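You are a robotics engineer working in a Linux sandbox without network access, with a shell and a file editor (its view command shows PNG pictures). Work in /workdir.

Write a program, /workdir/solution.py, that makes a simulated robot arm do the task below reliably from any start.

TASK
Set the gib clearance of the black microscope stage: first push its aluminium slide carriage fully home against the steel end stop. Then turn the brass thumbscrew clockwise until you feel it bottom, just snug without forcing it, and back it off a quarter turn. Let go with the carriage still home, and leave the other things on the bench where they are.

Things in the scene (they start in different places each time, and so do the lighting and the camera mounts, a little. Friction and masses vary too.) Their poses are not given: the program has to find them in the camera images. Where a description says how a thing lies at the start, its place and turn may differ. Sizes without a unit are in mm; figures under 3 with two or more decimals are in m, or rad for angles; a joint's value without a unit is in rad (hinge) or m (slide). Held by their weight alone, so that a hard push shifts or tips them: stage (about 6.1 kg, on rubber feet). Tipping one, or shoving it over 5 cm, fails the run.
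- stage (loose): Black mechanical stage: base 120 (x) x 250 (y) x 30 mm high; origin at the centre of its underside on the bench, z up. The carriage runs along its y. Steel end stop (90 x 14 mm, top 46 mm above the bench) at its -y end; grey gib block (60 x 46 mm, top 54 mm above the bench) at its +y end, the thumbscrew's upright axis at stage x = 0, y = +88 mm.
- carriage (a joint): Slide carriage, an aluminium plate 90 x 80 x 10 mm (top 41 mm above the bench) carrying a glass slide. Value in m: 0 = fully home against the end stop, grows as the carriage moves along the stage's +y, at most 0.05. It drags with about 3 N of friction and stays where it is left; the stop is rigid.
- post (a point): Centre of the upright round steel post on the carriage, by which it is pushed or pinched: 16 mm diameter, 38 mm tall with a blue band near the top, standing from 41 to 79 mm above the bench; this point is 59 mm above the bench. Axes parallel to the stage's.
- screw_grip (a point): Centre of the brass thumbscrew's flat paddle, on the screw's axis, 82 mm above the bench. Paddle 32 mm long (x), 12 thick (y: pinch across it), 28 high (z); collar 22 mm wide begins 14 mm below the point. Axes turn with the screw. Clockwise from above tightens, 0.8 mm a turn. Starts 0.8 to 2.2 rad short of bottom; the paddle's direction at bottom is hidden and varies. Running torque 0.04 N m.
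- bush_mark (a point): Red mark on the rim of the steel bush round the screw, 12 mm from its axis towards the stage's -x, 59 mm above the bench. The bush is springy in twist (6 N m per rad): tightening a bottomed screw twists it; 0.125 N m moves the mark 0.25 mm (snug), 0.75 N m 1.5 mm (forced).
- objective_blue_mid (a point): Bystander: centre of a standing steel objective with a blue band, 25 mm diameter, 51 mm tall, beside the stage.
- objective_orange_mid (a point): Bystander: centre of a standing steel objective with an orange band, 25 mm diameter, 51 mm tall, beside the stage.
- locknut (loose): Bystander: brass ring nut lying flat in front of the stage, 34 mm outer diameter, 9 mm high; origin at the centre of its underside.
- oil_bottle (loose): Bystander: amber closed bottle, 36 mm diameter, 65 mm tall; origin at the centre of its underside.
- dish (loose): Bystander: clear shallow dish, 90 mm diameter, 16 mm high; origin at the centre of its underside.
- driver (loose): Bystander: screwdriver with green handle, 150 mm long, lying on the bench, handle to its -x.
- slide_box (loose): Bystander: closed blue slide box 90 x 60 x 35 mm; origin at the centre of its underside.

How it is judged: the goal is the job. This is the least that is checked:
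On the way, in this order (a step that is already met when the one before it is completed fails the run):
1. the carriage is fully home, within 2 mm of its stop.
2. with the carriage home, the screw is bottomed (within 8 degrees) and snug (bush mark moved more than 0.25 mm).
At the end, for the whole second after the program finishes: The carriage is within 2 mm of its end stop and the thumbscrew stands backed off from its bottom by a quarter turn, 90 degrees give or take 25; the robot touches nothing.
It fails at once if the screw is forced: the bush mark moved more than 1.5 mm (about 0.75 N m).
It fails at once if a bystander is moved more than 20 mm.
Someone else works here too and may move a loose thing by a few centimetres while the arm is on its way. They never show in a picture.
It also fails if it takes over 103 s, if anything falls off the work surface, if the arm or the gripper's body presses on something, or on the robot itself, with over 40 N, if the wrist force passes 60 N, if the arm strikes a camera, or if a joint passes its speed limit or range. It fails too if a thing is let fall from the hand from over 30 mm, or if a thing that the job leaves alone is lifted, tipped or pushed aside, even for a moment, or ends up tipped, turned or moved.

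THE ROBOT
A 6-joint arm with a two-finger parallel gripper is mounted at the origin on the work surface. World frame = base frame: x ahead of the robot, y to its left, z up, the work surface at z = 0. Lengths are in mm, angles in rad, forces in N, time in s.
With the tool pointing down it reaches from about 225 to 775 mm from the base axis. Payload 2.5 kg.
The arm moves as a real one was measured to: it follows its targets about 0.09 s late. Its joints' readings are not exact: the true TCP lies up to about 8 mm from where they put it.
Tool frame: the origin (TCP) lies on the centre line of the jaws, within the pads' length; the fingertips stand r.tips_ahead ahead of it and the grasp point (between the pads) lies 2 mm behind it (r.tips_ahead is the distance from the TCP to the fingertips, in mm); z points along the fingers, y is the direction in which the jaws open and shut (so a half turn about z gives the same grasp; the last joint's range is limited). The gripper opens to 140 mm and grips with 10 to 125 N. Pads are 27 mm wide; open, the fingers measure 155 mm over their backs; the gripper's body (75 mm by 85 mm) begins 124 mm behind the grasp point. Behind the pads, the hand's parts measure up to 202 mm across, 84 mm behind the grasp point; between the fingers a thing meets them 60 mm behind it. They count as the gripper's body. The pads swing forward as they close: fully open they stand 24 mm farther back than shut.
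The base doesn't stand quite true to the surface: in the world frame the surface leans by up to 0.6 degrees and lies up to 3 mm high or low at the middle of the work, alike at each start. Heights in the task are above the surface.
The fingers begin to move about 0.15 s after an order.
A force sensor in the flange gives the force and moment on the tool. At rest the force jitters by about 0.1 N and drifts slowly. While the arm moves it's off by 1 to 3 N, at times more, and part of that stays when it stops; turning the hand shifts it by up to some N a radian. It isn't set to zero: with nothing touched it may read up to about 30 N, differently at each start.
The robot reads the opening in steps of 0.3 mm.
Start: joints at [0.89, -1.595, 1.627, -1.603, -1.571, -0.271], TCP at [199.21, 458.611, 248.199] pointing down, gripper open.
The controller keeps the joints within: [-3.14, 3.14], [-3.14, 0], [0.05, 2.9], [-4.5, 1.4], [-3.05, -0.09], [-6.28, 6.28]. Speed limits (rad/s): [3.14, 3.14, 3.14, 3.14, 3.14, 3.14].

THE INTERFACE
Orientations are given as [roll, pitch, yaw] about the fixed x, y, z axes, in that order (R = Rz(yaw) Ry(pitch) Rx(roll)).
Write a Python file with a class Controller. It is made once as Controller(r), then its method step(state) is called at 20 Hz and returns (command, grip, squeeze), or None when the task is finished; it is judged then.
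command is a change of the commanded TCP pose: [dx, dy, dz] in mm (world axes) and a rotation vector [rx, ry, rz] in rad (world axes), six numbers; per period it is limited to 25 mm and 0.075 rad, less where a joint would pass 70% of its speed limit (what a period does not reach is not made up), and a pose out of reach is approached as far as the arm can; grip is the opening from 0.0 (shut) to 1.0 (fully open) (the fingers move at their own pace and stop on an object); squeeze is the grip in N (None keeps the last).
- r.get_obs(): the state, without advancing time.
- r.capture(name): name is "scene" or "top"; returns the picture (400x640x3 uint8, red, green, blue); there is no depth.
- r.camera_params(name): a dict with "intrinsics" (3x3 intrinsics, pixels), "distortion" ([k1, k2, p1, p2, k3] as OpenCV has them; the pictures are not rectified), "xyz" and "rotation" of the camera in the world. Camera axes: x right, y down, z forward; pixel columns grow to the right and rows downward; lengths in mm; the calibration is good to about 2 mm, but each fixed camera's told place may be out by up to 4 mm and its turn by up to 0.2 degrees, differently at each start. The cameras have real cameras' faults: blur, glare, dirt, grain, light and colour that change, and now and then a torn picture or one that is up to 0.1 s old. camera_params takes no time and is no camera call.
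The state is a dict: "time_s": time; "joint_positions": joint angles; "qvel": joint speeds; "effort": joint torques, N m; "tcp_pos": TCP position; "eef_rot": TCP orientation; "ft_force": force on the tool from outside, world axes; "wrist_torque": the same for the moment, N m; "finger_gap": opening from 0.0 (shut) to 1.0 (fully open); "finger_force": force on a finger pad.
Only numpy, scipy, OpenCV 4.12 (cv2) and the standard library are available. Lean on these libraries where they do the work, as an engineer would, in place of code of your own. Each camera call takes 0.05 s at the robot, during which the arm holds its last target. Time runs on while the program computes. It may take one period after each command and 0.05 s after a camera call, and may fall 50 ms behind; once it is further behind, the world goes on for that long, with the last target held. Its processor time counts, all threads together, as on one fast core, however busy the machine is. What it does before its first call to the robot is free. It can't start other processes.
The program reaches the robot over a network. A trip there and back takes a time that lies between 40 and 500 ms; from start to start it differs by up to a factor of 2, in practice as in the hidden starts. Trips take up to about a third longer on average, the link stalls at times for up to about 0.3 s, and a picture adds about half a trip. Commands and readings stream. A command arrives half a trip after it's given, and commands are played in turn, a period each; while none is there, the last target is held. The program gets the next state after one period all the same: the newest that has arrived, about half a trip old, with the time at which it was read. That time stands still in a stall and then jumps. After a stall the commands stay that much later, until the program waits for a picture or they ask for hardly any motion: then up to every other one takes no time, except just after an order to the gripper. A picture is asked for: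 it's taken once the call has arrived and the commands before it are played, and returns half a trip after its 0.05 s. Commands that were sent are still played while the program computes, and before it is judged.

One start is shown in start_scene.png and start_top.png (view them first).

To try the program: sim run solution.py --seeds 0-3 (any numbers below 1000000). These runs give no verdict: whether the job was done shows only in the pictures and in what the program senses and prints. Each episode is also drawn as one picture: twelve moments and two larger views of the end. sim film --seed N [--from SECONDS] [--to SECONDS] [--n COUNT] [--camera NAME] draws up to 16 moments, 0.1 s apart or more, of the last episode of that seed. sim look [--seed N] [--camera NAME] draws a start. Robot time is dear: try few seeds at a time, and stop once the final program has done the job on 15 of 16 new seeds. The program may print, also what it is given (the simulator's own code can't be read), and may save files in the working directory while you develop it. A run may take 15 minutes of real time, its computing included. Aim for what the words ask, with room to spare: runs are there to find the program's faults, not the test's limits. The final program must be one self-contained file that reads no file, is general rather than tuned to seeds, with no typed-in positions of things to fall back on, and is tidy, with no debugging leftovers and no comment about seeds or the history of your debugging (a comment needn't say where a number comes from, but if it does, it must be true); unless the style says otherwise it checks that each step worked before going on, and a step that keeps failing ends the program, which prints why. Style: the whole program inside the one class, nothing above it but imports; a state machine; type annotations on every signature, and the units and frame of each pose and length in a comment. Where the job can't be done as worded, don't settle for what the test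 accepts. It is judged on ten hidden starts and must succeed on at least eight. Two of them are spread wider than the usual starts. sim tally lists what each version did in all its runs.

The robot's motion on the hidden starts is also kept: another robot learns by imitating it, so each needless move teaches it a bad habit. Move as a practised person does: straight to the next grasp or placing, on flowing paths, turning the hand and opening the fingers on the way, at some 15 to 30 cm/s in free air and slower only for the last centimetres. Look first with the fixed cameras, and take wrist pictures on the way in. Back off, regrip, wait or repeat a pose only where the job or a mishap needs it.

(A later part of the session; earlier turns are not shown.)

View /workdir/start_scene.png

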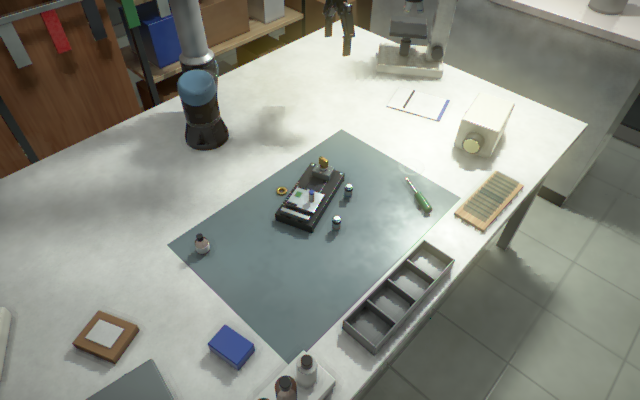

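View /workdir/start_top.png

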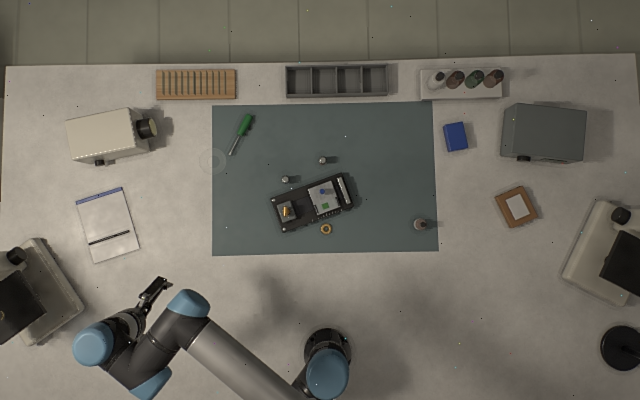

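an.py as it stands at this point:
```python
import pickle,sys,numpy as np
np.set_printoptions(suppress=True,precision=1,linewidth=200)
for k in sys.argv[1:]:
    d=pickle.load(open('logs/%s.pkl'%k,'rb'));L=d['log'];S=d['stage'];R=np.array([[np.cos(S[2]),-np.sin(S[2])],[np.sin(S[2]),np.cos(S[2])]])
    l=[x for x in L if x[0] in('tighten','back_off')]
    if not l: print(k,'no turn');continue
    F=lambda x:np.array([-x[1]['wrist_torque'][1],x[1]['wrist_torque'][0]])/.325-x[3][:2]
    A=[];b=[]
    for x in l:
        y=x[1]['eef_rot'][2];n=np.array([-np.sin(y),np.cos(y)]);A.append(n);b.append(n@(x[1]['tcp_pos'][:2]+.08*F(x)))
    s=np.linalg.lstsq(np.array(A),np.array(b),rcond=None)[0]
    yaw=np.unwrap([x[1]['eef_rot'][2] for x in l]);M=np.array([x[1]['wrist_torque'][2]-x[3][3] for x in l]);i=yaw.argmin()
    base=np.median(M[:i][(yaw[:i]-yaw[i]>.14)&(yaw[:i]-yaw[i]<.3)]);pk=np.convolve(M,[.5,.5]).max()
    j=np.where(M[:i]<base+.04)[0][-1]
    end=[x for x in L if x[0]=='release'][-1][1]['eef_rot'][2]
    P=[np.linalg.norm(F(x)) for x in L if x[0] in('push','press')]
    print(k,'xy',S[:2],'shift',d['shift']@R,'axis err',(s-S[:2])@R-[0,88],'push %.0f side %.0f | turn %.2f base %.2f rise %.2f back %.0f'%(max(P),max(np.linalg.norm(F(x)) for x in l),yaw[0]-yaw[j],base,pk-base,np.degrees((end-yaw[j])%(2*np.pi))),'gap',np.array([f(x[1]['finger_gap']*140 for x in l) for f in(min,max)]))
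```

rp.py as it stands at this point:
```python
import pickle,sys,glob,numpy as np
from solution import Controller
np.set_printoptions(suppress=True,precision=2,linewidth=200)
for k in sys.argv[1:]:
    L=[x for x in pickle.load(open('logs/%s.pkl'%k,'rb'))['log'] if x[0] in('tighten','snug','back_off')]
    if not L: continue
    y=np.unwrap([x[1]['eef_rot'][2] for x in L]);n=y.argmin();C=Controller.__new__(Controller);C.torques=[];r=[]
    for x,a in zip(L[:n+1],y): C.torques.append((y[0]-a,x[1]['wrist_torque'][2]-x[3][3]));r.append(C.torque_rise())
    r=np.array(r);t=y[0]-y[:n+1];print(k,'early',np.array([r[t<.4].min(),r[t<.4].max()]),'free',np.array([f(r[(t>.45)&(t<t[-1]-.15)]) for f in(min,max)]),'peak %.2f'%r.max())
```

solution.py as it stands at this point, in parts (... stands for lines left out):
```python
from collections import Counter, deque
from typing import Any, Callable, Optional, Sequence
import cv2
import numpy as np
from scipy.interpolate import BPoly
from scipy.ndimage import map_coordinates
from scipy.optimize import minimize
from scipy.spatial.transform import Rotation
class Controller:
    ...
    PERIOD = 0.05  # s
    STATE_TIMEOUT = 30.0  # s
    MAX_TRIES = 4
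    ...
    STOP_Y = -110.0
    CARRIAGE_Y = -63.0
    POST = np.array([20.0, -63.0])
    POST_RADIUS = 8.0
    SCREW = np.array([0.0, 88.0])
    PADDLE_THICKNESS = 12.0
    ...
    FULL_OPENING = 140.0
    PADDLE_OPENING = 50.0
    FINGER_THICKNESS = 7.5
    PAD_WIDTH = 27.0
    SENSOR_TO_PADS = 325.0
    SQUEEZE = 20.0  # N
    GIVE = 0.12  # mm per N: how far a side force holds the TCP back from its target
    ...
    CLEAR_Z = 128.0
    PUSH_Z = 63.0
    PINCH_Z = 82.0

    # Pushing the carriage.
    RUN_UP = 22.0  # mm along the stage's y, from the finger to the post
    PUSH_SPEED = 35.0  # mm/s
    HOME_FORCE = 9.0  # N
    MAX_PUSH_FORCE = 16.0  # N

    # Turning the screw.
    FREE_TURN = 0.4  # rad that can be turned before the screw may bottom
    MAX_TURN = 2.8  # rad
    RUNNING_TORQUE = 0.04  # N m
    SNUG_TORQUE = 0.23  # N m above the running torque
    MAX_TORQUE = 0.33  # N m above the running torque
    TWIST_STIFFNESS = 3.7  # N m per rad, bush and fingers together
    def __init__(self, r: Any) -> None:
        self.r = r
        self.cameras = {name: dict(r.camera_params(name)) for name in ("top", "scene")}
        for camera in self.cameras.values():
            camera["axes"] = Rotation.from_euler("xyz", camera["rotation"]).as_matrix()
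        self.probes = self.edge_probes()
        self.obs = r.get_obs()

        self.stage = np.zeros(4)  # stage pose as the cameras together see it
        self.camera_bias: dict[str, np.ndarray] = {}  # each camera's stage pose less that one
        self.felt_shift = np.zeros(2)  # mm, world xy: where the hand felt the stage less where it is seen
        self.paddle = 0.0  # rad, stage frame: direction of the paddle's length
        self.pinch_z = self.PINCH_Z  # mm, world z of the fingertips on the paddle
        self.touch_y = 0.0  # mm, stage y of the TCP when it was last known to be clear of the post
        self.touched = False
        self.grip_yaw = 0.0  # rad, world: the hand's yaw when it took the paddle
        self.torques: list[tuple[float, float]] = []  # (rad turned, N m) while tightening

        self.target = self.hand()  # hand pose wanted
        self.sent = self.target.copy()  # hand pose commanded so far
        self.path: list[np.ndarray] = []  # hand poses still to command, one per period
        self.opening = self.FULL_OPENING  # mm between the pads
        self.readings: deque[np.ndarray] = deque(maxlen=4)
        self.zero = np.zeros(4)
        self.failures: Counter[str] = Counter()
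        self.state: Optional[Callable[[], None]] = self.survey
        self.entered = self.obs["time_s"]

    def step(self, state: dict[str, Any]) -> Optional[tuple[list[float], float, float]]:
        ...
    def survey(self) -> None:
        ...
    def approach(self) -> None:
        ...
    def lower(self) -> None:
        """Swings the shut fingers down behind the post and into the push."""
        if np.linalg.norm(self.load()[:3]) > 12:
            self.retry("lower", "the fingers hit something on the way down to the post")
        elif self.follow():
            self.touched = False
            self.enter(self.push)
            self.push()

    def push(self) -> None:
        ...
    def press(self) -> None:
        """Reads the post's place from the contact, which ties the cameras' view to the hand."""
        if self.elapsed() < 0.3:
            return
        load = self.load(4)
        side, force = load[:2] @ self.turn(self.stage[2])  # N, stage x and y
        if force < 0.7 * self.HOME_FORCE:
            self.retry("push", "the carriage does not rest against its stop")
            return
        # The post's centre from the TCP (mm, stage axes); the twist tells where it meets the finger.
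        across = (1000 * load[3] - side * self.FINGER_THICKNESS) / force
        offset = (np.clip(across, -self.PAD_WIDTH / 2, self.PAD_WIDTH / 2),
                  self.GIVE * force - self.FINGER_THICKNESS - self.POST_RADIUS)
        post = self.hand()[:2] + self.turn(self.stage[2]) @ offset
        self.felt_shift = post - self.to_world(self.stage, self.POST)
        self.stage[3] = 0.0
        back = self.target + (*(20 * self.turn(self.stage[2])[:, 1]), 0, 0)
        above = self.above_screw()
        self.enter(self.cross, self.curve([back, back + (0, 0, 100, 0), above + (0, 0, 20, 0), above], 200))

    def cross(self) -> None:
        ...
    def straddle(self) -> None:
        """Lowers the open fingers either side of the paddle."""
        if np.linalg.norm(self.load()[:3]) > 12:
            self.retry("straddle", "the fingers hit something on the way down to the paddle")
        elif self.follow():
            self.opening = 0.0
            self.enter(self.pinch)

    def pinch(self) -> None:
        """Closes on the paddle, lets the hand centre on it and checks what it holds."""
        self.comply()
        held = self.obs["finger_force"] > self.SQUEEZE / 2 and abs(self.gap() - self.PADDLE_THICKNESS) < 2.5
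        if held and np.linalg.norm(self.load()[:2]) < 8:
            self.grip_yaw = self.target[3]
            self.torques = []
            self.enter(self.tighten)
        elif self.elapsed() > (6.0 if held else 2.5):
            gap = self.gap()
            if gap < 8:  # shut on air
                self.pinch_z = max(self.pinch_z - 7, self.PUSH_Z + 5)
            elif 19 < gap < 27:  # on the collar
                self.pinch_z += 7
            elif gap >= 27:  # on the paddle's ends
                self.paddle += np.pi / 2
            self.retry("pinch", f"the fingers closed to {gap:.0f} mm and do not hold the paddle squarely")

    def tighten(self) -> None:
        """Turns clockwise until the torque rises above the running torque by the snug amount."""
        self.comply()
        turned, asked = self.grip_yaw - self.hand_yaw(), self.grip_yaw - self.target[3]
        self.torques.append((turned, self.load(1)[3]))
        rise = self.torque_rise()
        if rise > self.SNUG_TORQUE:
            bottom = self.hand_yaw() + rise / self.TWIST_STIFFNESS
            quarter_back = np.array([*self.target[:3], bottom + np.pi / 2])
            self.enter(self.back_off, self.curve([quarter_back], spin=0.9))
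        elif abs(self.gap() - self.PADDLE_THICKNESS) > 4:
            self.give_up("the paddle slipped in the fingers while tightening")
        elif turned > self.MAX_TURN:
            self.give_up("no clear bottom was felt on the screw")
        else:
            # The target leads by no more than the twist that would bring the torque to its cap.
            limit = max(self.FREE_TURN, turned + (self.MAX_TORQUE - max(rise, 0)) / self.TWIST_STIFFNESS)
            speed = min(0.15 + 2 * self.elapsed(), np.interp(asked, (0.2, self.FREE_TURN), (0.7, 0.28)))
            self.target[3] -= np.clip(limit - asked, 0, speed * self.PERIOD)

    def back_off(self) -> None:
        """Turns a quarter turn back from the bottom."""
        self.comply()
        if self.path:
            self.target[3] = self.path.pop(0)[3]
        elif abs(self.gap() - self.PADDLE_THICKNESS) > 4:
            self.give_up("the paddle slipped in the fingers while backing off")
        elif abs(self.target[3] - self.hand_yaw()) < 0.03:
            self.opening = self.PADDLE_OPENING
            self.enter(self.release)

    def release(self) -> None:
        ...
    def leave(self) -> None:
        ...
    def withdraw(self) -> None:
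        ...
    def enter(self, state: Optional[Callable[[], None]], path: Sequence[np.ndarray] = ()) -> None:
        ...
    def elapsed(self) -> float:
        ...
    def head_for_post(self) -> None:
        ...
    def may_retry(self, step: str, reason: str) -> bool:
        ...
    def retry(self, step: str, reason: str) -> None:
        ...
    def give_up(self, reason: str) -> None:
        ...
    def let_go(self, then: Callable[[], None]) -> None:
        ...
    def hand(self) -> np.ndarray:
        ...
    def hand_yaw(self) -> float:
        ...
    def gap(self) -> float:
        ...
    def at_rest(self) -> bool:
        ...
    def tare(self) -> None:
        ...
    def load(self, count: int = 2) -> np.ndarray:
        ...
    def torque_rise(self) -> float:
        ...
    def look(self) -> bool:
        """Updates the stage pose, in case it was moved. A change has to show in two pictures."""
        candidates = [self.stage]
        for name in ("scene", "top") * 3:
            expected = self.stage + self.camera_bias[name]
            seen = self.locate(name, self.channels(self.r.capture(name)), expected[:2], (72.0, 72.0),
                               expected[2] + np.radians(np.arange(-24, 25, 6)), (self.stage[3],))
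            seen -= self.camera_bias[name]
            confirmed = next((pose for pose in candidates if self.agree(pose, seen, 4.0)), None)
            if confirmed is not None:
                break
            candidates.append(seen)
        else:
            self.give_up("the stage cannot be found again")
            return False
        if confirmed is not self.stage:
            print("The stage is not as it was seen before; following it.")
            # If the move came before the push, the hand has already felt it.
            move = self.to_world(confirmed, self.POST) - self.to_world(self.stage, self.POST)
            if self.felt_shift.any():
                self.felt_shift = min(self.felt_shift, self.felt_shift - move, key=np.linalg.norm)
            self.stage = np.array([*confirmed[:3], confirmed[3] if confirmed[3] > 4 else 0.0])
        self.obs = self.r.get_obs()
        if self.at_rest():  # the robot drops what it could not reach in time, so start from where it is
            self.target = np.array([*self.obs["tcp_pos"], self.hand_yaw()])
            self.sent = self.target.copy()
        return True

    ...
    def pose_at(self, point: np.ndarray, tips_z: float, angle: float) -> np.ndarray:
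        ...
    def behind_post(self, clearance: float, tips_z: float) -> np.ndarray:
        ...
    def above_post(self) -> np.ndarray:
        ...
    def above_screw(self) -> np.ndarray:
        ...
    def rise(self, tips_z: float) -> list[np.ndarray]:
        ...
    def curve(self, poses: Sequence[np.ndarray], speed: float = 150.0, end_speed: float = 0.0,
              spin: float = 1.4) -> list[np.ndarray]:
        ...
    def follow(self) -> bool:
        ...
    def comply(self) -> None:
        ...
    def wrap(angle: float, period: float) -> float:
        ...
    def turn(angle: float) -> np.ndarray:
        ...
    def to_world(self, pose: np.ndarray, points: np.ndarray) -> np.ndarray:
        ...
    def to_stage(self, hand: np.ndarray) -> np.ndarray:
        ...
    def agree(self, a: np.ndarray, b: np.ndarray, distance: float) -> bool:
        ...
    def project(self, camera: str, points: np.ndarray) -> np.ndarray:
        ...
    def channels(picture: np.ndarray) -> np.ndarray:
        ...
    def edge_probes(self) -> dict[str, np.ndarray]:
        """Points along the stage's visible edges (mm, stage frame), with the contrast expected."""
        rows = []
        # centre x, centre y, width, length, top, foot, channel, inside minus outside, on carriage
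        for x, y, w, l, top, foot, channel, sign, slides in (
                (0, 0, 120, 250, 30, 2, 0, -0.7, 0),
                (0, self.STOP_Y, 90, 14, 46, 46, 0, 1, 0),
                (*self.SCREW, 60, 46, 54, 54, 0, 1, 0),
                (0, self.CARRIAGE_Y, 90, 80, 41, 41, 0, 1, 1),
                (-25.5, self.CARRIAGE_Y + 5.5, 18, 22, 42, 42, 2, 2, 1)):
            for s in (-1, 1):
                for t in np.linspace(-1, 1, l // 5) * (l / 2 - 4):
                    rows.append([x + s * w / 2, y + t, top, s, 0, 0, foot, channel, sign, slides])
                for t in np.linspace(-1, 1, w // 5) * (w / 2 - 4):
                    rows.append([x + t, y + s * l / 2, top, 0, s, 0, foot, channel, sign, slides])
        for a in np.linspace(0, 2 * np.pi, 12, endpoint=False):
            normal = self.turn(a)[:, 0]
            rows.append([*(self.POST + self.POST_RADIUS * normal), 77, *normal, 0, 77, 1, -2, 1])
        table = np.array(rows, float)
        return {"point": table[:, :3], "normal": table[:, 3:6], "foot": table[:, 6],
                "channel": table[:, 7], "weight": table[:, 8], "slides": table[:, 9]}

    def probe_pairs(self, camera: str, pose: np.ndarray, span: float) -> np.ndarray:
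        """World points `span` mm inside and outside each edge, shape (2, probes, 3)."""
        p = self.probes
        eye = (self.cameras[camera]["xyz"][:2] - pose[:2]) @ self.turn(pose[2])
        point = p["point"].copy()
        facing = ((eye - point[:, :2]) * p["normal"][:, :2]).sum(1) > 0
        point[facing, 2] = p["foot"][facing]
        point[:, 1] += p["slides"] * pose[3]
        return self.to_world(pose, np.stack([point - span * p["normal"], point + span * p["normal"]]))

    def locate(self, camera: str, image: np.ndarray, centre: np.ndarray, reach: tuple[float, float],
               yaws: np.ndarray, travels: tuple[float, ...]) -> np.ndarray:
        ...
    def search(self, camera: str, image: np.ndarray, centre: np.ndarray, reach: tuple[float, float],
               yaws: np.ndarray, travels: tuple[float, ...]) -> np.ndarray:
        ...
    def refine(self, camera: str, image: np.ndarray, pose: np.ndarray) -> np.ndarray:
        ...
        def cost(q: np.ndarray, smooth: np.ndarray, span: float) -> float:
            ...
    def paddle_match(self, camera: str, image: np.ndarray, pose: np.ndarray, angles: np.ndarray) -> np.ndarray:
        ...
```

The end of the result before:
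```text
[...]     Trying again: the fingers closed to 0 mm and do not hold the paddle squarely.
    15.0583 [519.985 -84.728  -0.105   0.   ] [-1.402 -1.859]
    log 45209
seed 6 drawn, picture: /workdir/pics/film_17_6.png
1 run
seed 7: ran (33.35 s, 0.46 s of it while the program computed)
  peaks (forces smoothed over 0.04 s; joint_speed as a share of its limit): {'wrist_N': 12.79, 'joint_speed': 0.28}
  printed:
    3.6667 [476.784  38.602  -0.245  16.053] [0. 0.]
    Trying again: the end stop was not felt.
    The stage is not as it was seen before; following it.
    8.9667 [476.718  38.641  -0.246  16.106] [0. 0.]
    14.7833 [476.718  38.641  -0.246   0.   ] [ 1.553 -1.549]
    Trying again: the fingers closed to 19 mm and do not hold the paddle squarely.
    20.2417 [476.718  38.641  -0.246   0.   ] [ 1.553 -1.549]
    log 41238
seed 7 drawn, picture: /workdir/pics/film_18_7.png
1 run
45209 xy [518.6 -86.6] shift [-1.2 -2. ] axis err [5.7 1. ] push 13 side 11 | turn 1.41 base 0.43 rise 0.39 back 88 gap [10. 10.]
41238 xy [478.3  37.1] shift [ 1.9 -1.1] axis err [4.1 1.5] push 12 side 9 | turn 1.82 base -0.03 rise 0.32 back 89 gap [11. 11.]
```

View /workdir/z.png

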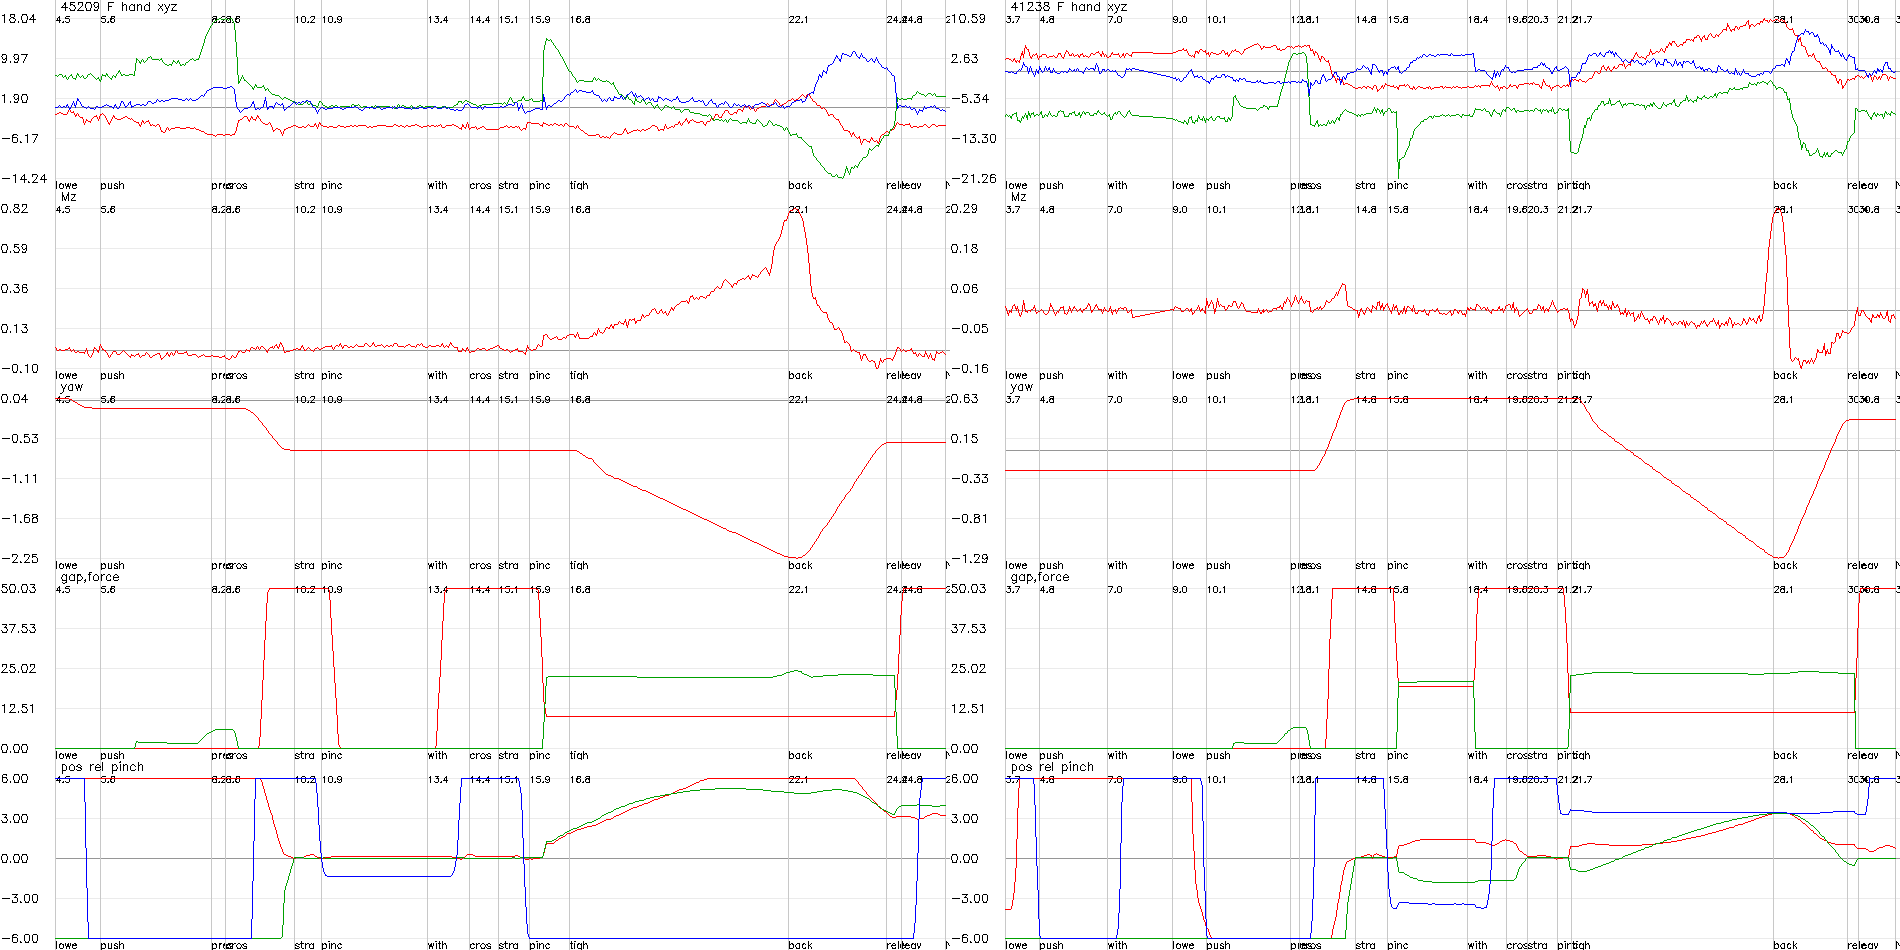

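```bash
cd /workdir; python3 - <<'E'
s=open('solution.py').read()
def rep(a,b):
    global s
    assert s.count(a)==1,a
    s=s.replace(a,b)
rep('''        elif self.follow():
            self.opening = 0.0
''','''        elif self.follow():
            self.tare()
            self.opening = 0.0
''')
rep("self.PADDLE_THICKNESS) < 2.5","self.PADDLE_THICKNESS) < 3")
rep('''            if gap < 8:  # shut on air
                self.pinch_z = max(self.pinch_z - 7, self.PUSH_Z + 5)
            elif 19 < gap < 27:  # on the collar
                self.pinch_z += 7
            elif gap >= 27:  # on the paddle's ends
                self.paddle += np.pi / 2
''','''            if gap > 26:  # on the paddle's ends
                self.paddle += np.pi / 2
            elif gap > 15:  # on the collar
                self.pinch_z += 7
            elif gap < 9:  # shut on air
                self.pinch_z -= 7
''')
rep("/ force\n","/ force + self.TWIST_OFFSET\n")
rep("    MAX_PUSH_FORCE = 16.0  # N\n","    MAX_PUSH_FORCE = 16.0  # N\n    TWIST_OFFSET = 3.5  # mm along the stage's x: this arm's measured bias in placing a contact by its twist\n")
rep("        self.readings: deque[np.ndarray] = deque(maxlen=4)\n        self.zero = np.zeros(4)\n","        self.readings: deque[np.ndarray] = deque(maxlen=4)  # [fx, fy, fz, mz] (N and N m, world)\n        self.zero = np.zeros(4)  # the reading with nothing touched\n")
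rep("self.touched = False\n        self.grip_yaw","self.touched = False  # whether the finger has met the post\n        self.grip_yaw")
rep('''        """Points along the stage's visible edges''','''        """Points along the stage's visible edges''')
rep('''        point[facing, 2] = p["foot"][facing]
''','''        point[facing, 2] = p["foot"][facing]  # on its near sides the base's outline is at its foot
''')
rep('''        # centre x, centre y, width, length, top, foot, channel, inside minus outside, on carriage
''','''        # Rectangles: base, end stop, gib block, carriage and the green patch on its glass slide.
        # Centre x, centre y, width, length, top, foot, channel, inside less outside, on the carriage.
''')
rep('''        for a in np.linspace(0, 2 * np.pi, 12, endpoint=False):
            normal''','''        for a in np.linspace(0, 2 * np.pi, 12, endpoint=False):  # the post's blue top
            normal''')
s=s.replace("for x, y, w, l, top","for x, y, w, h, top").replace("np.linspace(-1, 1, l // 5) * (l / 2 - 4)","np.linspace(-1, 1, h // 5) * (h / 2 - 4)").replace("y + s * l / 2","y + s * h / 2")
open('solution.py','w').write(s)
E
awk 'length>110' solution.py; cat solution.py wrap.txt > dev.py; sim run dev.py --seeds 1000-1005 | tee out.txt | grep -v -e drawn -e printed; K=$(awk '$1=="log"{print $2}' out.txt); python3 an.py $K; python3 rp.py $K
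```

```text
    def paddle_match(self, camera: str, image: np.ndarray, pose: np.ndarray, angles: np.ndarray) -> np.ndarray:
seed 1000: ran (22.98 s, 0.56 s of it while the program computed)
  peaks (forces smoothed over 0.04 s; joint_speed as a share of its limit): {'wrist_N': 12.75, 'joint_speed': 0.29}
    log 42832
seed 1001: ran (21.15 s, 0.53 s of it while the program computed)
  peaks (forces smoothed over 0.04 s; joint_speed as a share of its limit): {'wrist_N': 13.46, 'joint_speed': 0.28}
    log 43229
seed 1002: ran (21.37 s, 0.41 s of it while the program computed)
  peaks (forces smoothed over 0.04 s; joint_speed as a share of its limit): {'wrist_N': 11.55, 'joint_speed': 0.3}
    log 42430
seed 1003: ran (24.54 s, 0.72 s of it while the program computed)
  peaks (forces smoothed over 0.04 s; joint_speed as a share of its limit): {'wrist_N': 11.38, 'joint_speed': 0.38}
    log 44559
seed 1004: ran (22.77 s, 0.46 s of it while the program computed)
  peaks (forces smoothed over 0.04 s; joint_speed as a share of its limit): {'wrist_N': 11.17, 'joint_speed': 0.35}
    log 43183
seed 1005: ran (21.47 s, 0.56 s of it while the program computed)
  peaks (forces smoothed over 0.04 s; joint_speed as a share of its limit): {'wrist_N': 12.25, 'joint_speed': 0.29}
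    log 44539
6 run
42832 xy [601.3 169.3] shift [ 7.  -2.8] axis err [-2.4  0.1] push 12 side 6 | turn 1.68 base 0.31 rise 0.38 back 89 gap [11. 11.]
43229 xy [ 615.2 -191.5] shift [ 3.2 -4.3] axis err [-0.2 -0.1] push 13 side 2 | turn 1.38 base 0.02 rise 0.32 back 89 gap [10.8 10.8]
42430 xy [506.8 -22.7] shift [ 2.6 -1.7] axis err [2.1 1.4] push 12 side 7 | turn 1.62 base 0.04 rise 0.31 back 89 gap [10.8 10.8]
44559 xy [578.9 -29.2] shift [ 3.3 -5.4] axis err [0.1 0.8] push 12 side 3 | turn 2.18 base -0.50 rise 0.54 back 90 gap [10.8 10.8]
43183 xy [ 573.  -190.4] shift [ 4.2 -2. ] axis err [-0.6  0.4] push 11 side 5 | turn 1.26 base 0.03 rise 0.32 back 89 gap [10.8 10.8]
44539 xy [580.2 178.8] shift [8.  3.3] axis err [-1.9  0.3] push 11 side 10 | turn 1.51 base 0.58 rise 0.41 back 88 gap [11. 11.]
42832 early [-0.04  0.05] free [-0.04  0.05] peak 0.33
43229 early [-0.08  0.02] free [-0.02  0.02] peak 0.32
42430 early [-0.04  0.02] free [-0.02  0.02] peak 0.31
44559 early [-0.09  0.  ] free [-0.03  0.03] peak 0.33
43183 early [-0.02  0.02] free [-0.02  0.02] peak 0.32
44539 early [-0.07  0.08] free [-0.03  0.04] peak 0.32
```

```bash
cd /workdir; python3 - <<'E'
s=open('solution.py').read()
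def rep(a,b):
    global s
    assert s.count(a)==1,a
    s=s.replace(a,b)
rep("pose: np.ndarray, angles: np.ndarray) -> np.ndarray:\n        \"\"\"How well the brass in the picture matches the paddle at each angle (stage frame).","pose: np.ndarray,\n                     angles: np.ndarray) -> np.ndarray:\n        \"\"\"How well the brass in the picture matches the paddle at each angle (rad, stage frame).")
rep('''        # The post's centre from the TCP''','''        pushed = self.touch_y - self.to_stage(self.hand())[1]  # mm, stage y
        print(f"Carriage home: seen {self.stage[3]:.0f} mm out, pushed {pushed:.0f} mm, "
              f"stop felt at {force:.0f} N.")
        # The post's centre from the TCP''')
rep('''            bottom = self.hand_yaw() + rise / self.TWIST_STIFFNESS
            quarter_back = np.array([*self.target[:3], bottom + np.pi / 2])
''','''            print(f"Screw snug after {turned:.2f} rad, at {rise:.2f} N m above the running torque.")
            self.bottom_yaw = self.hand_yaw() + rise / self.TWIST_STIFFNESS
            quarter_back = np.array([*self.target[:3], self.bottom_yaw + np.pi / 2])
''')
rep('''        elif abs(self.target[3] - self.hand_yaw()) < 0.03:
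''','''        elif abs(self.target[3] - self.hand_yaw()) < 0.03:
            print(f"Screw backed off {np.degrees(self.hand_yaw() - self.bottom_yaw):.0f} degrees.")
''')
rep("        self.torques: list","        self.bottom_yaw = 0.0  # rad, world: the hand's yaw when the screw bottomed\n        self.torques: list")
open('solution.py','w').write(s)
import pickle,numpy as np,cv2,sys
sys.argv=['x'];src=open('plot.py').read();exec(src[:src.index('cols=[]')])
d=pickle.load(open('logs/42430.pkl','rb'));L=d['log'];t=np.array([l[1]['time_s'] for l in L]);P=np.array([l[1]['tcp_pos'] for l in L]);st=[l[0] for l in L]
v=np.linalg.norm(np.diff(P,axis=0),axis=1)/np.maximum(np.diff(t),.01);S=d['stage'];R=np.array([[np.cos(S[2]),-np.sin(S[2])],[np.sin(S[2]),np.cos(S[2])]]);Q=(P[:,:2]-S[:2])@R
im=np.full((420,1400,3),255,np.uint8);f=lambda y,z:(int(500+2.5*y),int(410-2*z))
for y0,y1,z0,z1 in((-125,125,0,30),(65,111,30,54),(72,104,68,96),(-71,-55,41,79),(-117,-103,30,46)):cv2.rectangle(im,f(y0,z0),f(y1,z1),(0,0,0))
for q,p in zip(Q,P):cv2.circle(im,f(q[1],p[2]-21),2,(0,0,255),-1)
cv2.imwrite('z.png',np.vstack([panel(t[1:],[v],0,st[1:],'speed mm/s',1400,260),im]))
E
```

View /workdir/z.png

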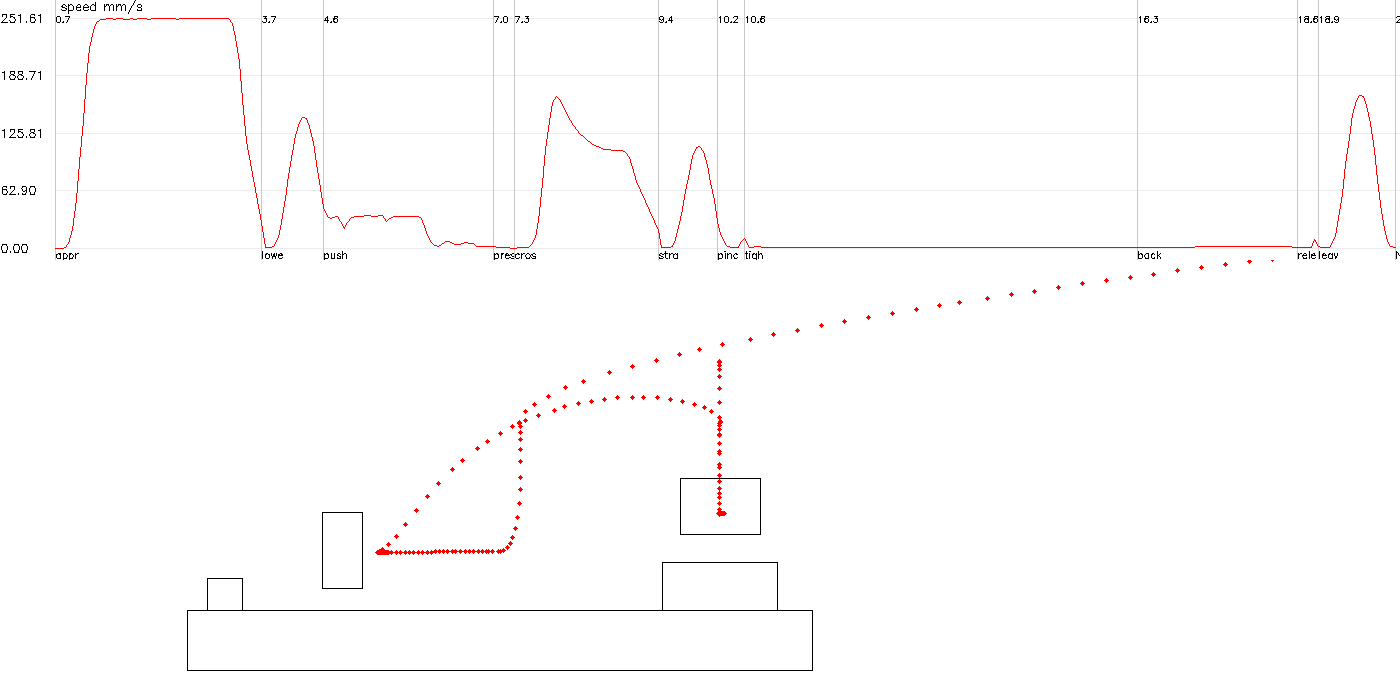

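```bash
cd /workdir; sim run solution.py --seeds 2000-2007 | grep -v -e printed
```

```text
seed 2000: ran (24.37 s, 0.65 s of it while the program computed)
  peaks (forces smoothed over 0.04 s; joint_speed as a share of its limit): {'wrist_N': 10.31, 'joint_speed': 0.28}
    Carriage home: seen 28 mm out, pushed 29 mm, stop felt at 11 N.
    The stage is not as it was seen before; following it.
    Screw snug after 1.90 rad, at 0.24 N m above the running torque.
    Screw backed off 88 degrees.
seed 2001: ran (20.03 s, 0.32 s of it while the program computed)
  peaks (forces smoothed over 0.04 s; joint_speed as a share of its limit): {'wrist_N': 13.56, 'joint_speed': 0.28}
    Carriage home: seen 48 mm out, pushed 48 mm, stop felt at 12 N.
    Screw snug after 1.10 rad, at 0.26 N m above the running torque.
    Screw backed off 89 degrees.
seed 2002: ran (22.12 s, 0.23 s of it while the program computed)
  peaks (forces smoothed over 0.04 s; joint_speed as a share of its limit): {'wrist_N': 12.42, 'joint_speed': 0.32}
    Carriage home: seen 20 mm out, pushed 21 mm, stop felt at 12 N.
    Screw snug after 1.96 rad, at 0.26 N m above the running torque.
    Screw backed off 89 degrees.
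seed 2003: ran (22.62 s, 0.55 s of it while the program computed)
  peaks (forces smoothed over 0.04 s; joint_speed as a share of its limit): {'wrist_N': 13.29, 'joint_speed': 0.28}
    Carriage home: seen 23 mm out, pushed 24 mm, stop felt at 13 N.
    Screw snug after 1.95 rad, at 0.26 N m above the running torque.
    Screw backed off 89 degrees.
seed 2004: ran (22.6 s, 0.58 s of it while the program computed)
  peaks (forces smoothed over 0.04 s; joint_speed as a share of its limit): {'wrist_N': 12.01, 'joint_speed': 0.28}
    Carriage home: seen 35 mm out, pushed 36 mm, stop felt at 12 N.
    Screw snug after 1.56 rad, at 0.24 N m above the running torque.
    Screw backed off 89 degrees.
seed 2005: ran (21.2 s, 0.72 s of it while the program computed)
  peaks (forces smoothed over 0.04 s; joint_speed as a share of its limit): {'wrist_N': 13.86, 'joint_speed': 0.28}
    Carriage home: seen 19 mm out, pushed 22 mm, stop felt at 13 N.
    Screw snug after 1.73 rad, at 0.25 N m above the running torque.
    Screw backed off 89 degrees.
seed 2006: ran (24.19 s, 0.62 s of it while the program computed)
  peaks (forces smoothed over 0.04 s; joint_speed as a share of its limit): {'wrist_N': 12.27, 'joint_speed': 0.31}
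    Carriage home: seen 37 mm out, pushed 39 mm, stop felt at 12 N.
    Screw snug after 2.16 rad, at 0.27 N m above the running torque.
    Screw backed off 89 degrees.
seed 2007: ran (20.49 s, 0.55 s of it while the program computed)
  peaks (forces smoothed over 0.04 s; joint_speed as a share of its limit): {'wrist_N': 11.6, 'joint_speed': 0.28}
    Carriage home: seen 38 mm out, pushed 40 mm, stop felt at 12 N.
    Screw snug after 1.20 rad, at 0.26 N m above the running torque.
    Screw backed off 88 degrees.
seed 2000 drawn, picture: /workdir/pics/film_32_2000.png
seed 2001 drawn, picture: /workdir/pics/film_32_2001.png
seed 2002 drawn, picture: /workdir/pics/film_32_2002.png
seed 2003 drawn, picture: /workdir/pics/film_32_2003.png
seed 2004 drawn, picture: /workdir/pics/film_32_2004.png
seed 2005 drawn, picture: /workdir/pics/film_32_2005.png
seed 2006 drawn, picture: /workdir/pics/film_32_2006.png
seed 2007 drawn, picture: /workdir/pics/film_32_2007.png
8 run
```

```bash
cd /workdir; sim film --seed 2000 --from 2 --to 13 --n 16 --camera scene; cat solution.py wrap.txt > dev.py; cat >> dev.py <<'E'
    def locate(s,n,*a):
        o=super().locate(n,*a);print(n,o,o-s.stage-s.camera_bias.get(n,0));return o
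E
sim run dev.py --seeds 2000 | tee out.txt;K=$(awk '$1=="log"{print $2}' out.txt); python3 an.py $K; python3 -c "
import pickle,cv2,numpy as np
d=pickle.load(open('logs/$K.pkl','rb'))
im=[cv2.resize(p[90:290,200:480,::-1],None,fx=2.3,fy=2.3,interpolation=cv2.INTER_CUBIC) for n,p in d['pics']]
im+=[im[0]*0]*(-len(im)%3)
cv2.imwrite('z.png',np.vstack([np.hstack(im[i:i+3]) for i in range(0,len(im),3)]))"
```

View /workdir/z.png

```text
picture: /workdir/pics/part_0_2000.png
seed 2000: ran (24.37 s, 0.65 s of it while the program computed)
  peaks (forces smoothed over 0.04 s; joint_speed as a share of its limit): {'wrist_N': 10.31, 'joint_speed': 0.28}
  printed:
    top [625.051 118.925   0.008  28.116] [625.051 118.925   0.008  28.116]
    scene [628.423 117.674   0.001  28.308] [628.423 117.674   0.001  28.308]
    scene [628.563 117.516   0.004  28.471] [ 0.14  -0.159  0.002  0.163]
    Carriage home: seen 28 mm out, pushed 29 mm, stop felt at 11 N.
    scene [628.126 117.597   0.007  -9.489] [-0.297 -0.077  0.005 -9.681]
    top [629.183 118.433  -0.04    3.826] [ 4.132 -0.492 -0.048  3.826]
    scene [628.052 117.585   0.007  -9.466] [-0.371 -0.09   0.006 -9.658]
    The stage is not as it was seen before; following it.
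    Screw snug after 1.90 rad, at 0.24 N m above the running torque.
    Screw backed off 88 degrees.
    log 43739
seed 2000 drawn, picture: /workdir/pics/film_33_2000.png
1 run
43739 xy [627.3 116.2] shift [ 1.  -2.1] axis err [2.4 1.3] push 11 side 6 | turn 1.81 base 0.37 rise 0.35 back 89 gap [10.8 10.8]
```

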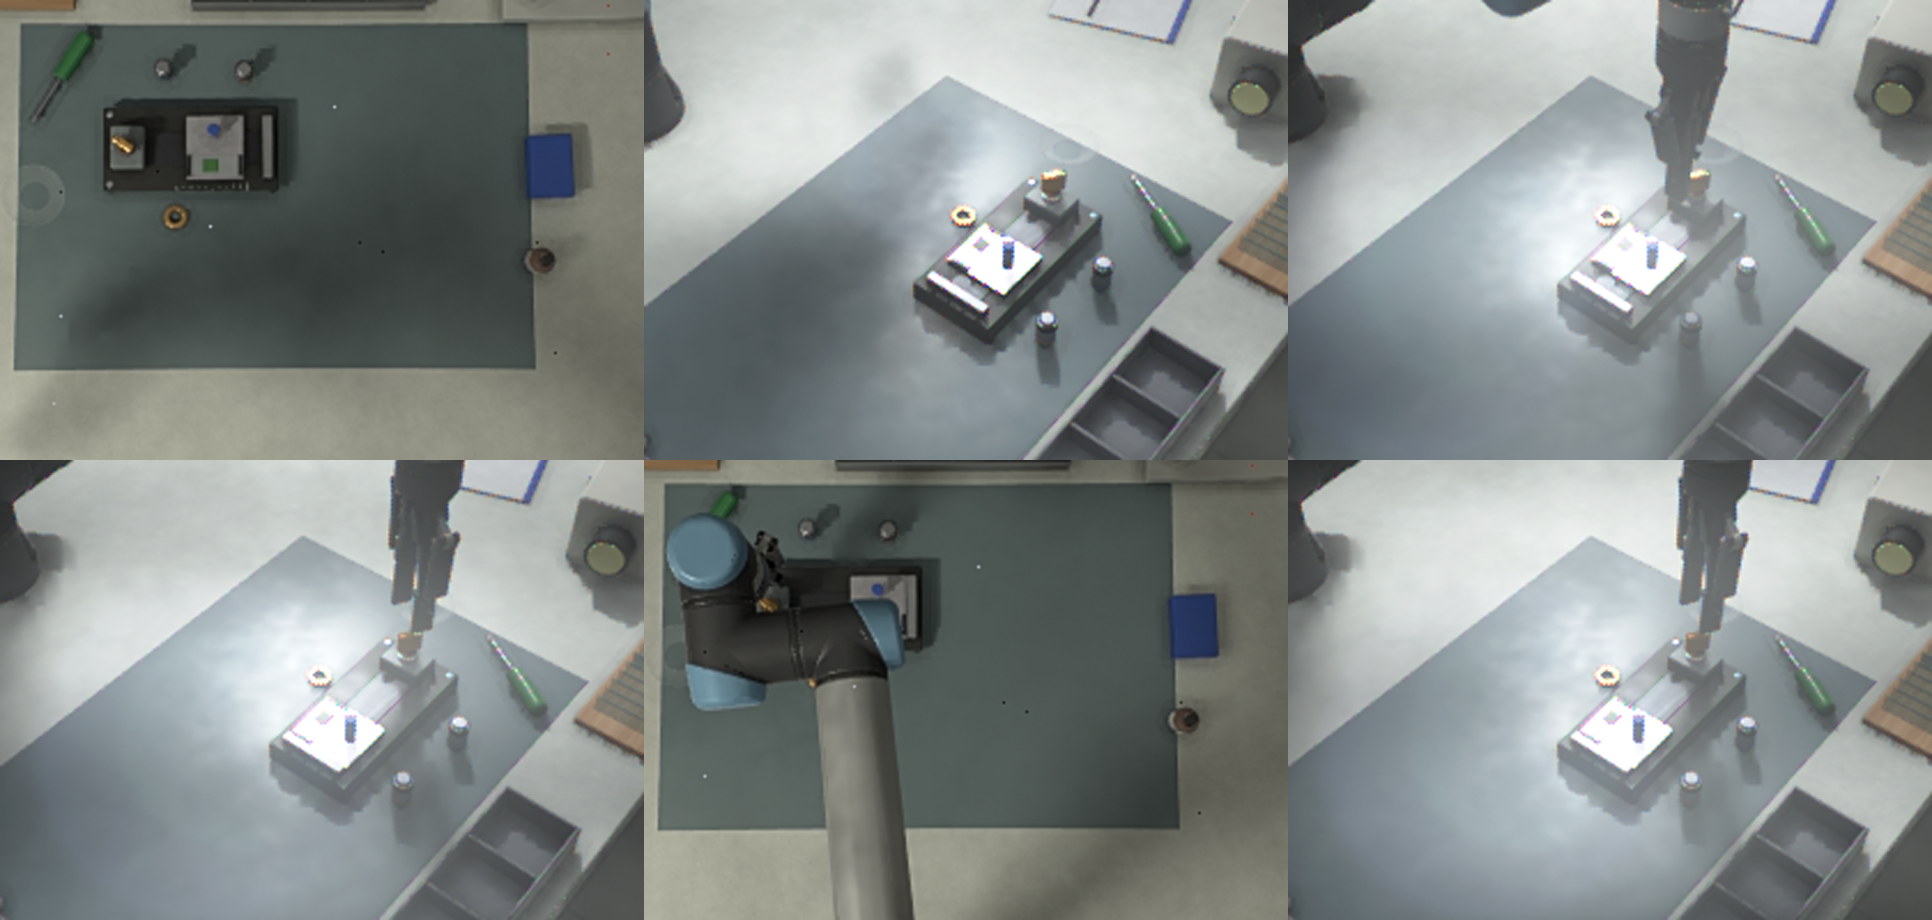

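```bash
cd /workdir; python3 - <<'E'
s=open('solution.py').read()
a="            seen -= self.camera_bias[name]\n"
assert a in s
s=s.replace(a,a+"            seen[3] = max(seen[3], 0.0)  # in glare a homed carriage merges with the stop\n")
open('solution.py','w').write(s)
E
sim run solution.py --seeds 3000-3007 | grep -v -e printed -e drawn;  sim run solution.py --seeds 3008-3015 | grep -v -e printed
```

```text
seed 3000: ran (24.62 s, 0.47 s of it while the program computed)
  peaks (forces smoothed over 0.04 s; joint_speed as a share of its limit): {'wrist_N': 10.38, 'joint_speed': 0.28}
    Carriage home: seen 34 mm out, pushed 36 mm, stop felt at 11 N.
    Screw snug after 2.16 rad, at 0.27 N m above the running torque.
    Screw backed off 89 degrees.
seed 3001: ran (20.79 s, 0.89 s of it while the program computed)
  peaks (forces smoothed over 0.04 s; joint_speed as a share of its limit): {'wrist_N': 10.5, 'joint_speed': 0.28}
    Carriage home: seen 40 mm out, pushed 41 mm, stop felt at 11 N.
    Screw snug after 1.27 rad, at 0.25 N m above the running torque.
    Screw backed off 89 degrees.
seed 3002: ran (19.83 s, 0.69 s of it while the program computed)
  peaks (forces smoothed over 0.04 s; joint_speed as a share of its limit): {'wrist_N': 10.44, 'joint_speed': 0.29}
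    Carriage home: seen 24 mm out, pushed 26 mm, stop felt at 11 N.
    Screw snug after 1.01 rad, at 0.25 N m above the running torque.
    Screw backed off 89 degrees.
seed 3003: ran (20.32 s, 0.74 s of it while the program computed)
  peaks (forces smoothed over 0.04 s; joint_speed as a share of its limit): {'wrist_N': 12.12, 'joint_speed': 0.28}
    Carriage home: seen 29 mm out, pushed 31 mm, stop felt at 12 N.
    Screw snug after 1.22 rad, at 0.27 N m above the running torque.
    Screw backed off 89 degrees.
seed 3004: ran (20.97 s, 0.6 s of it while the program computed)
  peaks (forces smoothed over 0.04 s; joint_speed as a share of its limit): {'wrist_N': 11.06, 'joint_speed': 0.4}
    Carriage home: seen 46 mm out, pushed 48 mm, stop felt at 11 N.
    Screw snug after 1.27 rad, at 0.24 N m above the running torque.
    Screw backed off 89 degrees.
seed 3005: ran (24.52 s, 0.39 s of it while the program computed)
  peaks (forces smoothed over 0.04 s; joint_speed as a share of its limit): {'wrist_N': 11.44, 'joint_speed': 0.28}
    Carriage home: seen 34 mm out, pushed 36 mm, stop felt at 11 N.
    Screw snug after 2.35 rad, at 0.23 N m above the running torque.
    Screw backed off 89 degrees.
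seed 3006: ran (23.75 s, 0.97 s of it while the program computed)
  peaks (forces smoothed over 0.04 s; joint_speed as a share of its limit): {'wrist_N': 11.08, 'joint_speed': 0.44}
    Carriage home: seen 17 mm out, pushed 18 mm, stop felt at 12 N.
    Screw snug after 2.04 rad, at 0.26 N m above the running torque.
    Screw backed off 88 degrees.
seed 3007: ran (19.34 s, 0.46 s of it while the program computed)
  peaks (forces smoothed over 0.04 s; joint_speed as a share of its limit): {'wrist_N': 11.42, 'joint_speed': 0.41}
    Carriage home: seen 19 mm out, pushed 21 mm, stop felt at 12 N.
    Screw snug after 1.28 rad, at 0.26 N m above the running torque.
    Screw backed off 88 degrees.
8 run
seed 3008: ran (20.89 s, 0.36 s of it while the program computed)
  peaks (forces smoothed over 0.04 s; joint_speed as a share of its limit): {'wrist_N': 11.16, 'joint_speed': 0.28}
    Carriage home: seen 39 mm out, pushed 41 mm, stop felt at 12 N.
    Screw snug after 1.62 rad, at 0.26 N m above the running torque.
    Screw backed off 89 degrees.
seed 3009: ran (20.17 s, 0.24 s of it while the program computed)
  peaks (forces smoothed over 0.04 s; joint_speed as a share of its limit): {'wrist_N': 11.92, 'joint_speed': 0.28}
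    Carriage home: seen 45 mm out, pushed 46 mm, stop felt at 12 N.
    Screw snug after 1.09 rad, at 0.27 N m above the running torque.
    Screw backed off 89 degrees.
seed 3010: ran (22.05 s, 0.25 s of it while the program computed)
  peaks (forces smoothed over 0.04 s; joint_speed as a share of its limit): {'wrist_N': 12.73, 'joint_speed': 0.43}
    Carriage home: seen 36 mm out, pushed 37 mm, stop felt at 11 N.
    Screw snug after 1.32 rad, at 0.24 N m above the running torque.
    Screw backed off 89 degrees.
seed 3011: ran (22.18 s, 0.82 s of it while the program computed)
  peaks (forces smoothed over 0.04 s; joint_speed as a share of its limit): {'wrist_N': 11.26, 'joint_speed': 0.42}
    Carriage home: seen 23 mm out, pushed 25 mm, stop felt at 12 N.
    Screw snug after 1.82 rad, at 0.24 N m above the running torque.
    Screw backed off 88 degrees.
seed 3012: ran (22.72 s, 0.8 s of it while the program computed)
  peaks (forces smoothed over 0.04 s; joint_speed as a share of its limit): {'wrist_N': 13.66, 'joint_speed': 0.41}
    Carriage home: seen 20 mm out, pushed 20 mm, stop felt at 13 N.
    Screw snug after 2.01 rad, at 0.27 N m above the running torque.
    Screw backed off 88 degrees.
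seed 3013: ran (24.41 s, 0.93 s of it while the program computed)
  peaks (forces smoothed over 0.04 s; joint_speed as a share of its limit): {'wrist_N': 11.3, 'joint_speed': 0.28}
    Carriage home: seen 36 mm out, pushed 37 mm, stop felt at 12 N.
    Screw snug after 2.13 rad, at 0.24 N m above the running torque.
    Screw backed off 89 degrees.
seed 3014: ran (19.45 s, 0.65 s of it while the program computed)
  peaks (forces smoothed over 0.04 s; joint_speed as a share of its limit): {'wrist_N': 15.01, 'joint_speed': 0.28}
    Carriage home: seen 28 mm out, pushed 30 mm, stop felt at 14 N.
    Screw snug after 0.94 rad, at 0.25 N m above the running torque.
    Screw backed off 89 degrees.
seed 3015: ran (21.25 s, 0.57 s of it while the program computed)
  peaks (forces smoothed over 0.04 s; joint_speed as a share of its limit): {'wrist_N': 11.12, 'joint_speed': 0.41}
    Carriage home: seen 23 mm out, pushed 25 mm, stop felt at 12 N.
    Screw snug after 1.46 rad, at 0.26 N m above the running torque.
    Screw backed off 89 degrees.
seed 3008 drawn, picture: /workdir/pics/film_49_3008.png
seed 3009 drawn, picture: /workdir/pics/film_49_3009.png
seed 3010 drawn, picture: /workdir/pics/film_49_3010.png
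seed 3011 drawn, picture: /workdir/pics/film_49_3011.png
seed 3012 drawn, picture: /workdir/pics/film_49_3012.png
seed 3013 drawn, picture: /workdir/pics/film_49_3013.png
seed 3014 drawn, picture: /workdir/pics/film_49_3014.png
seed 3015 drawn, picture: /workdir/pics/film_49_3015.png
8 run
```

View /workdir/pics/film_49_3014.png

```bash
cd /workdir; sim tally; grep -n -i -e seed -e debug -e "open(" solution.py; wc -l solution.py; python3 -c "
import ast
t=ast.parse(open('solution.py').read());print([type(n).__name__ for n in t.body])
print([f.name for f in ast.walk(t) if isinstance(f,ast.FunctionDef) and (f.returns is None or any(a.annotation is None and a.arg!='self' for a in f.args.args))])"
```

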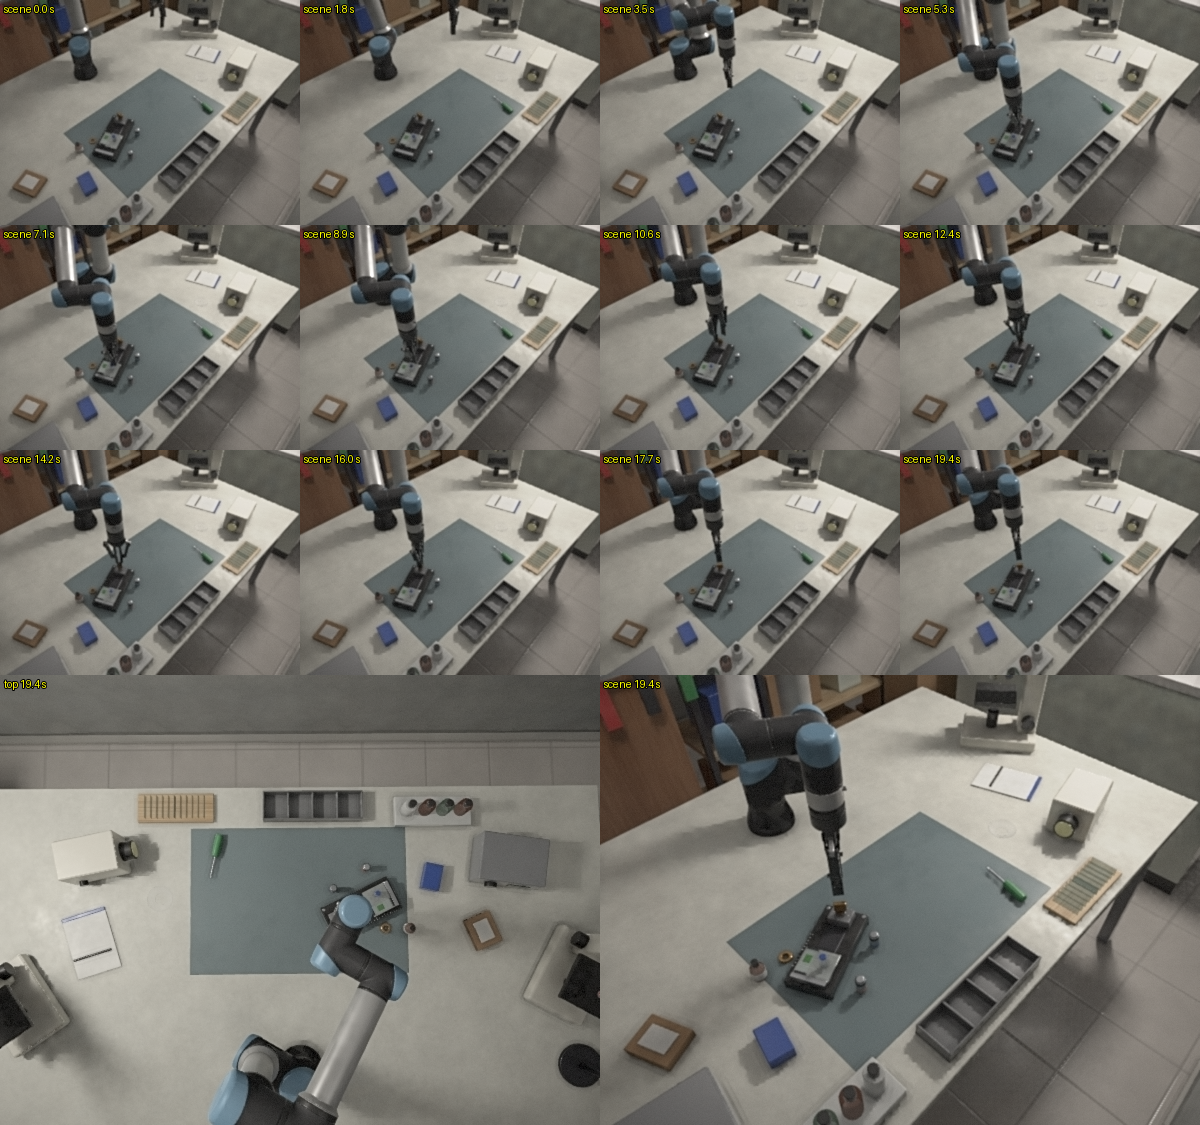

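```text
version 1, grab.py: 1 runs, on seeds 0; peak wrist force 0 N, highest fall 0 mm, largest shift of a thing to be left alone 0 mm
version 2, grab.py: 9 runs, on seeds 1-9; peak wrist force 0 N, highest fall 0 mm, largest shift of a thing to be left alone 0 mm
version 3, dev.py: 2 runs, on seeds 0-1; peak wrist force 16 N, highest fall 0 mm, largest shift of a thing to be left alone 1 mm
version 4, dev.py: 4 runs, on seeds 2-5; peak wrist force 14 N, highest fall 0 mm, largest shift of a thing to be left alone 0 mm
version 5, dev.py: 1 runs, on seeds 6; peak wrist force 14 N, highest fall 0 mm, largest shift of a thing to be left alone 0 mm
version 6, dev.py: 1 runs, on seeds 7; peak wrist force 13 N, highest fall 0 mm, largest shift of a thing to be left alone 0 mm
version 7, dev.py: 6 runs, on seeds 1000-1005; peak wrist force 14 N, highest fall 0 mm, largest shift of a thing to be left alone 0 mm
version 8, solution.py: 8 runs, on seeds 2000-2007; peak wrist force 14 N, highest fall 0 mm, largest shift of a thing to be left alone 0 mm
version 9, dev.py: 1 runs, on seeds 2000; peak wrist force 10 N, highest fall 0 mm, largest shift of a thing to be left alone 0 mm
version 10, solution.py as it stands: 16 runs, on seeds 3000-3015; peak wrist force 15 N, highest fall 0 mm, largest shift of a thing to be left alone 0 mm
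611 solution.py
['ImportFrom', 'ImportFrom', 'Import', 'Import', 'ImportFrom', 'ImportFrom', 'ImportFrom', 'ImportFrom', 'ClassDef']
[]
```

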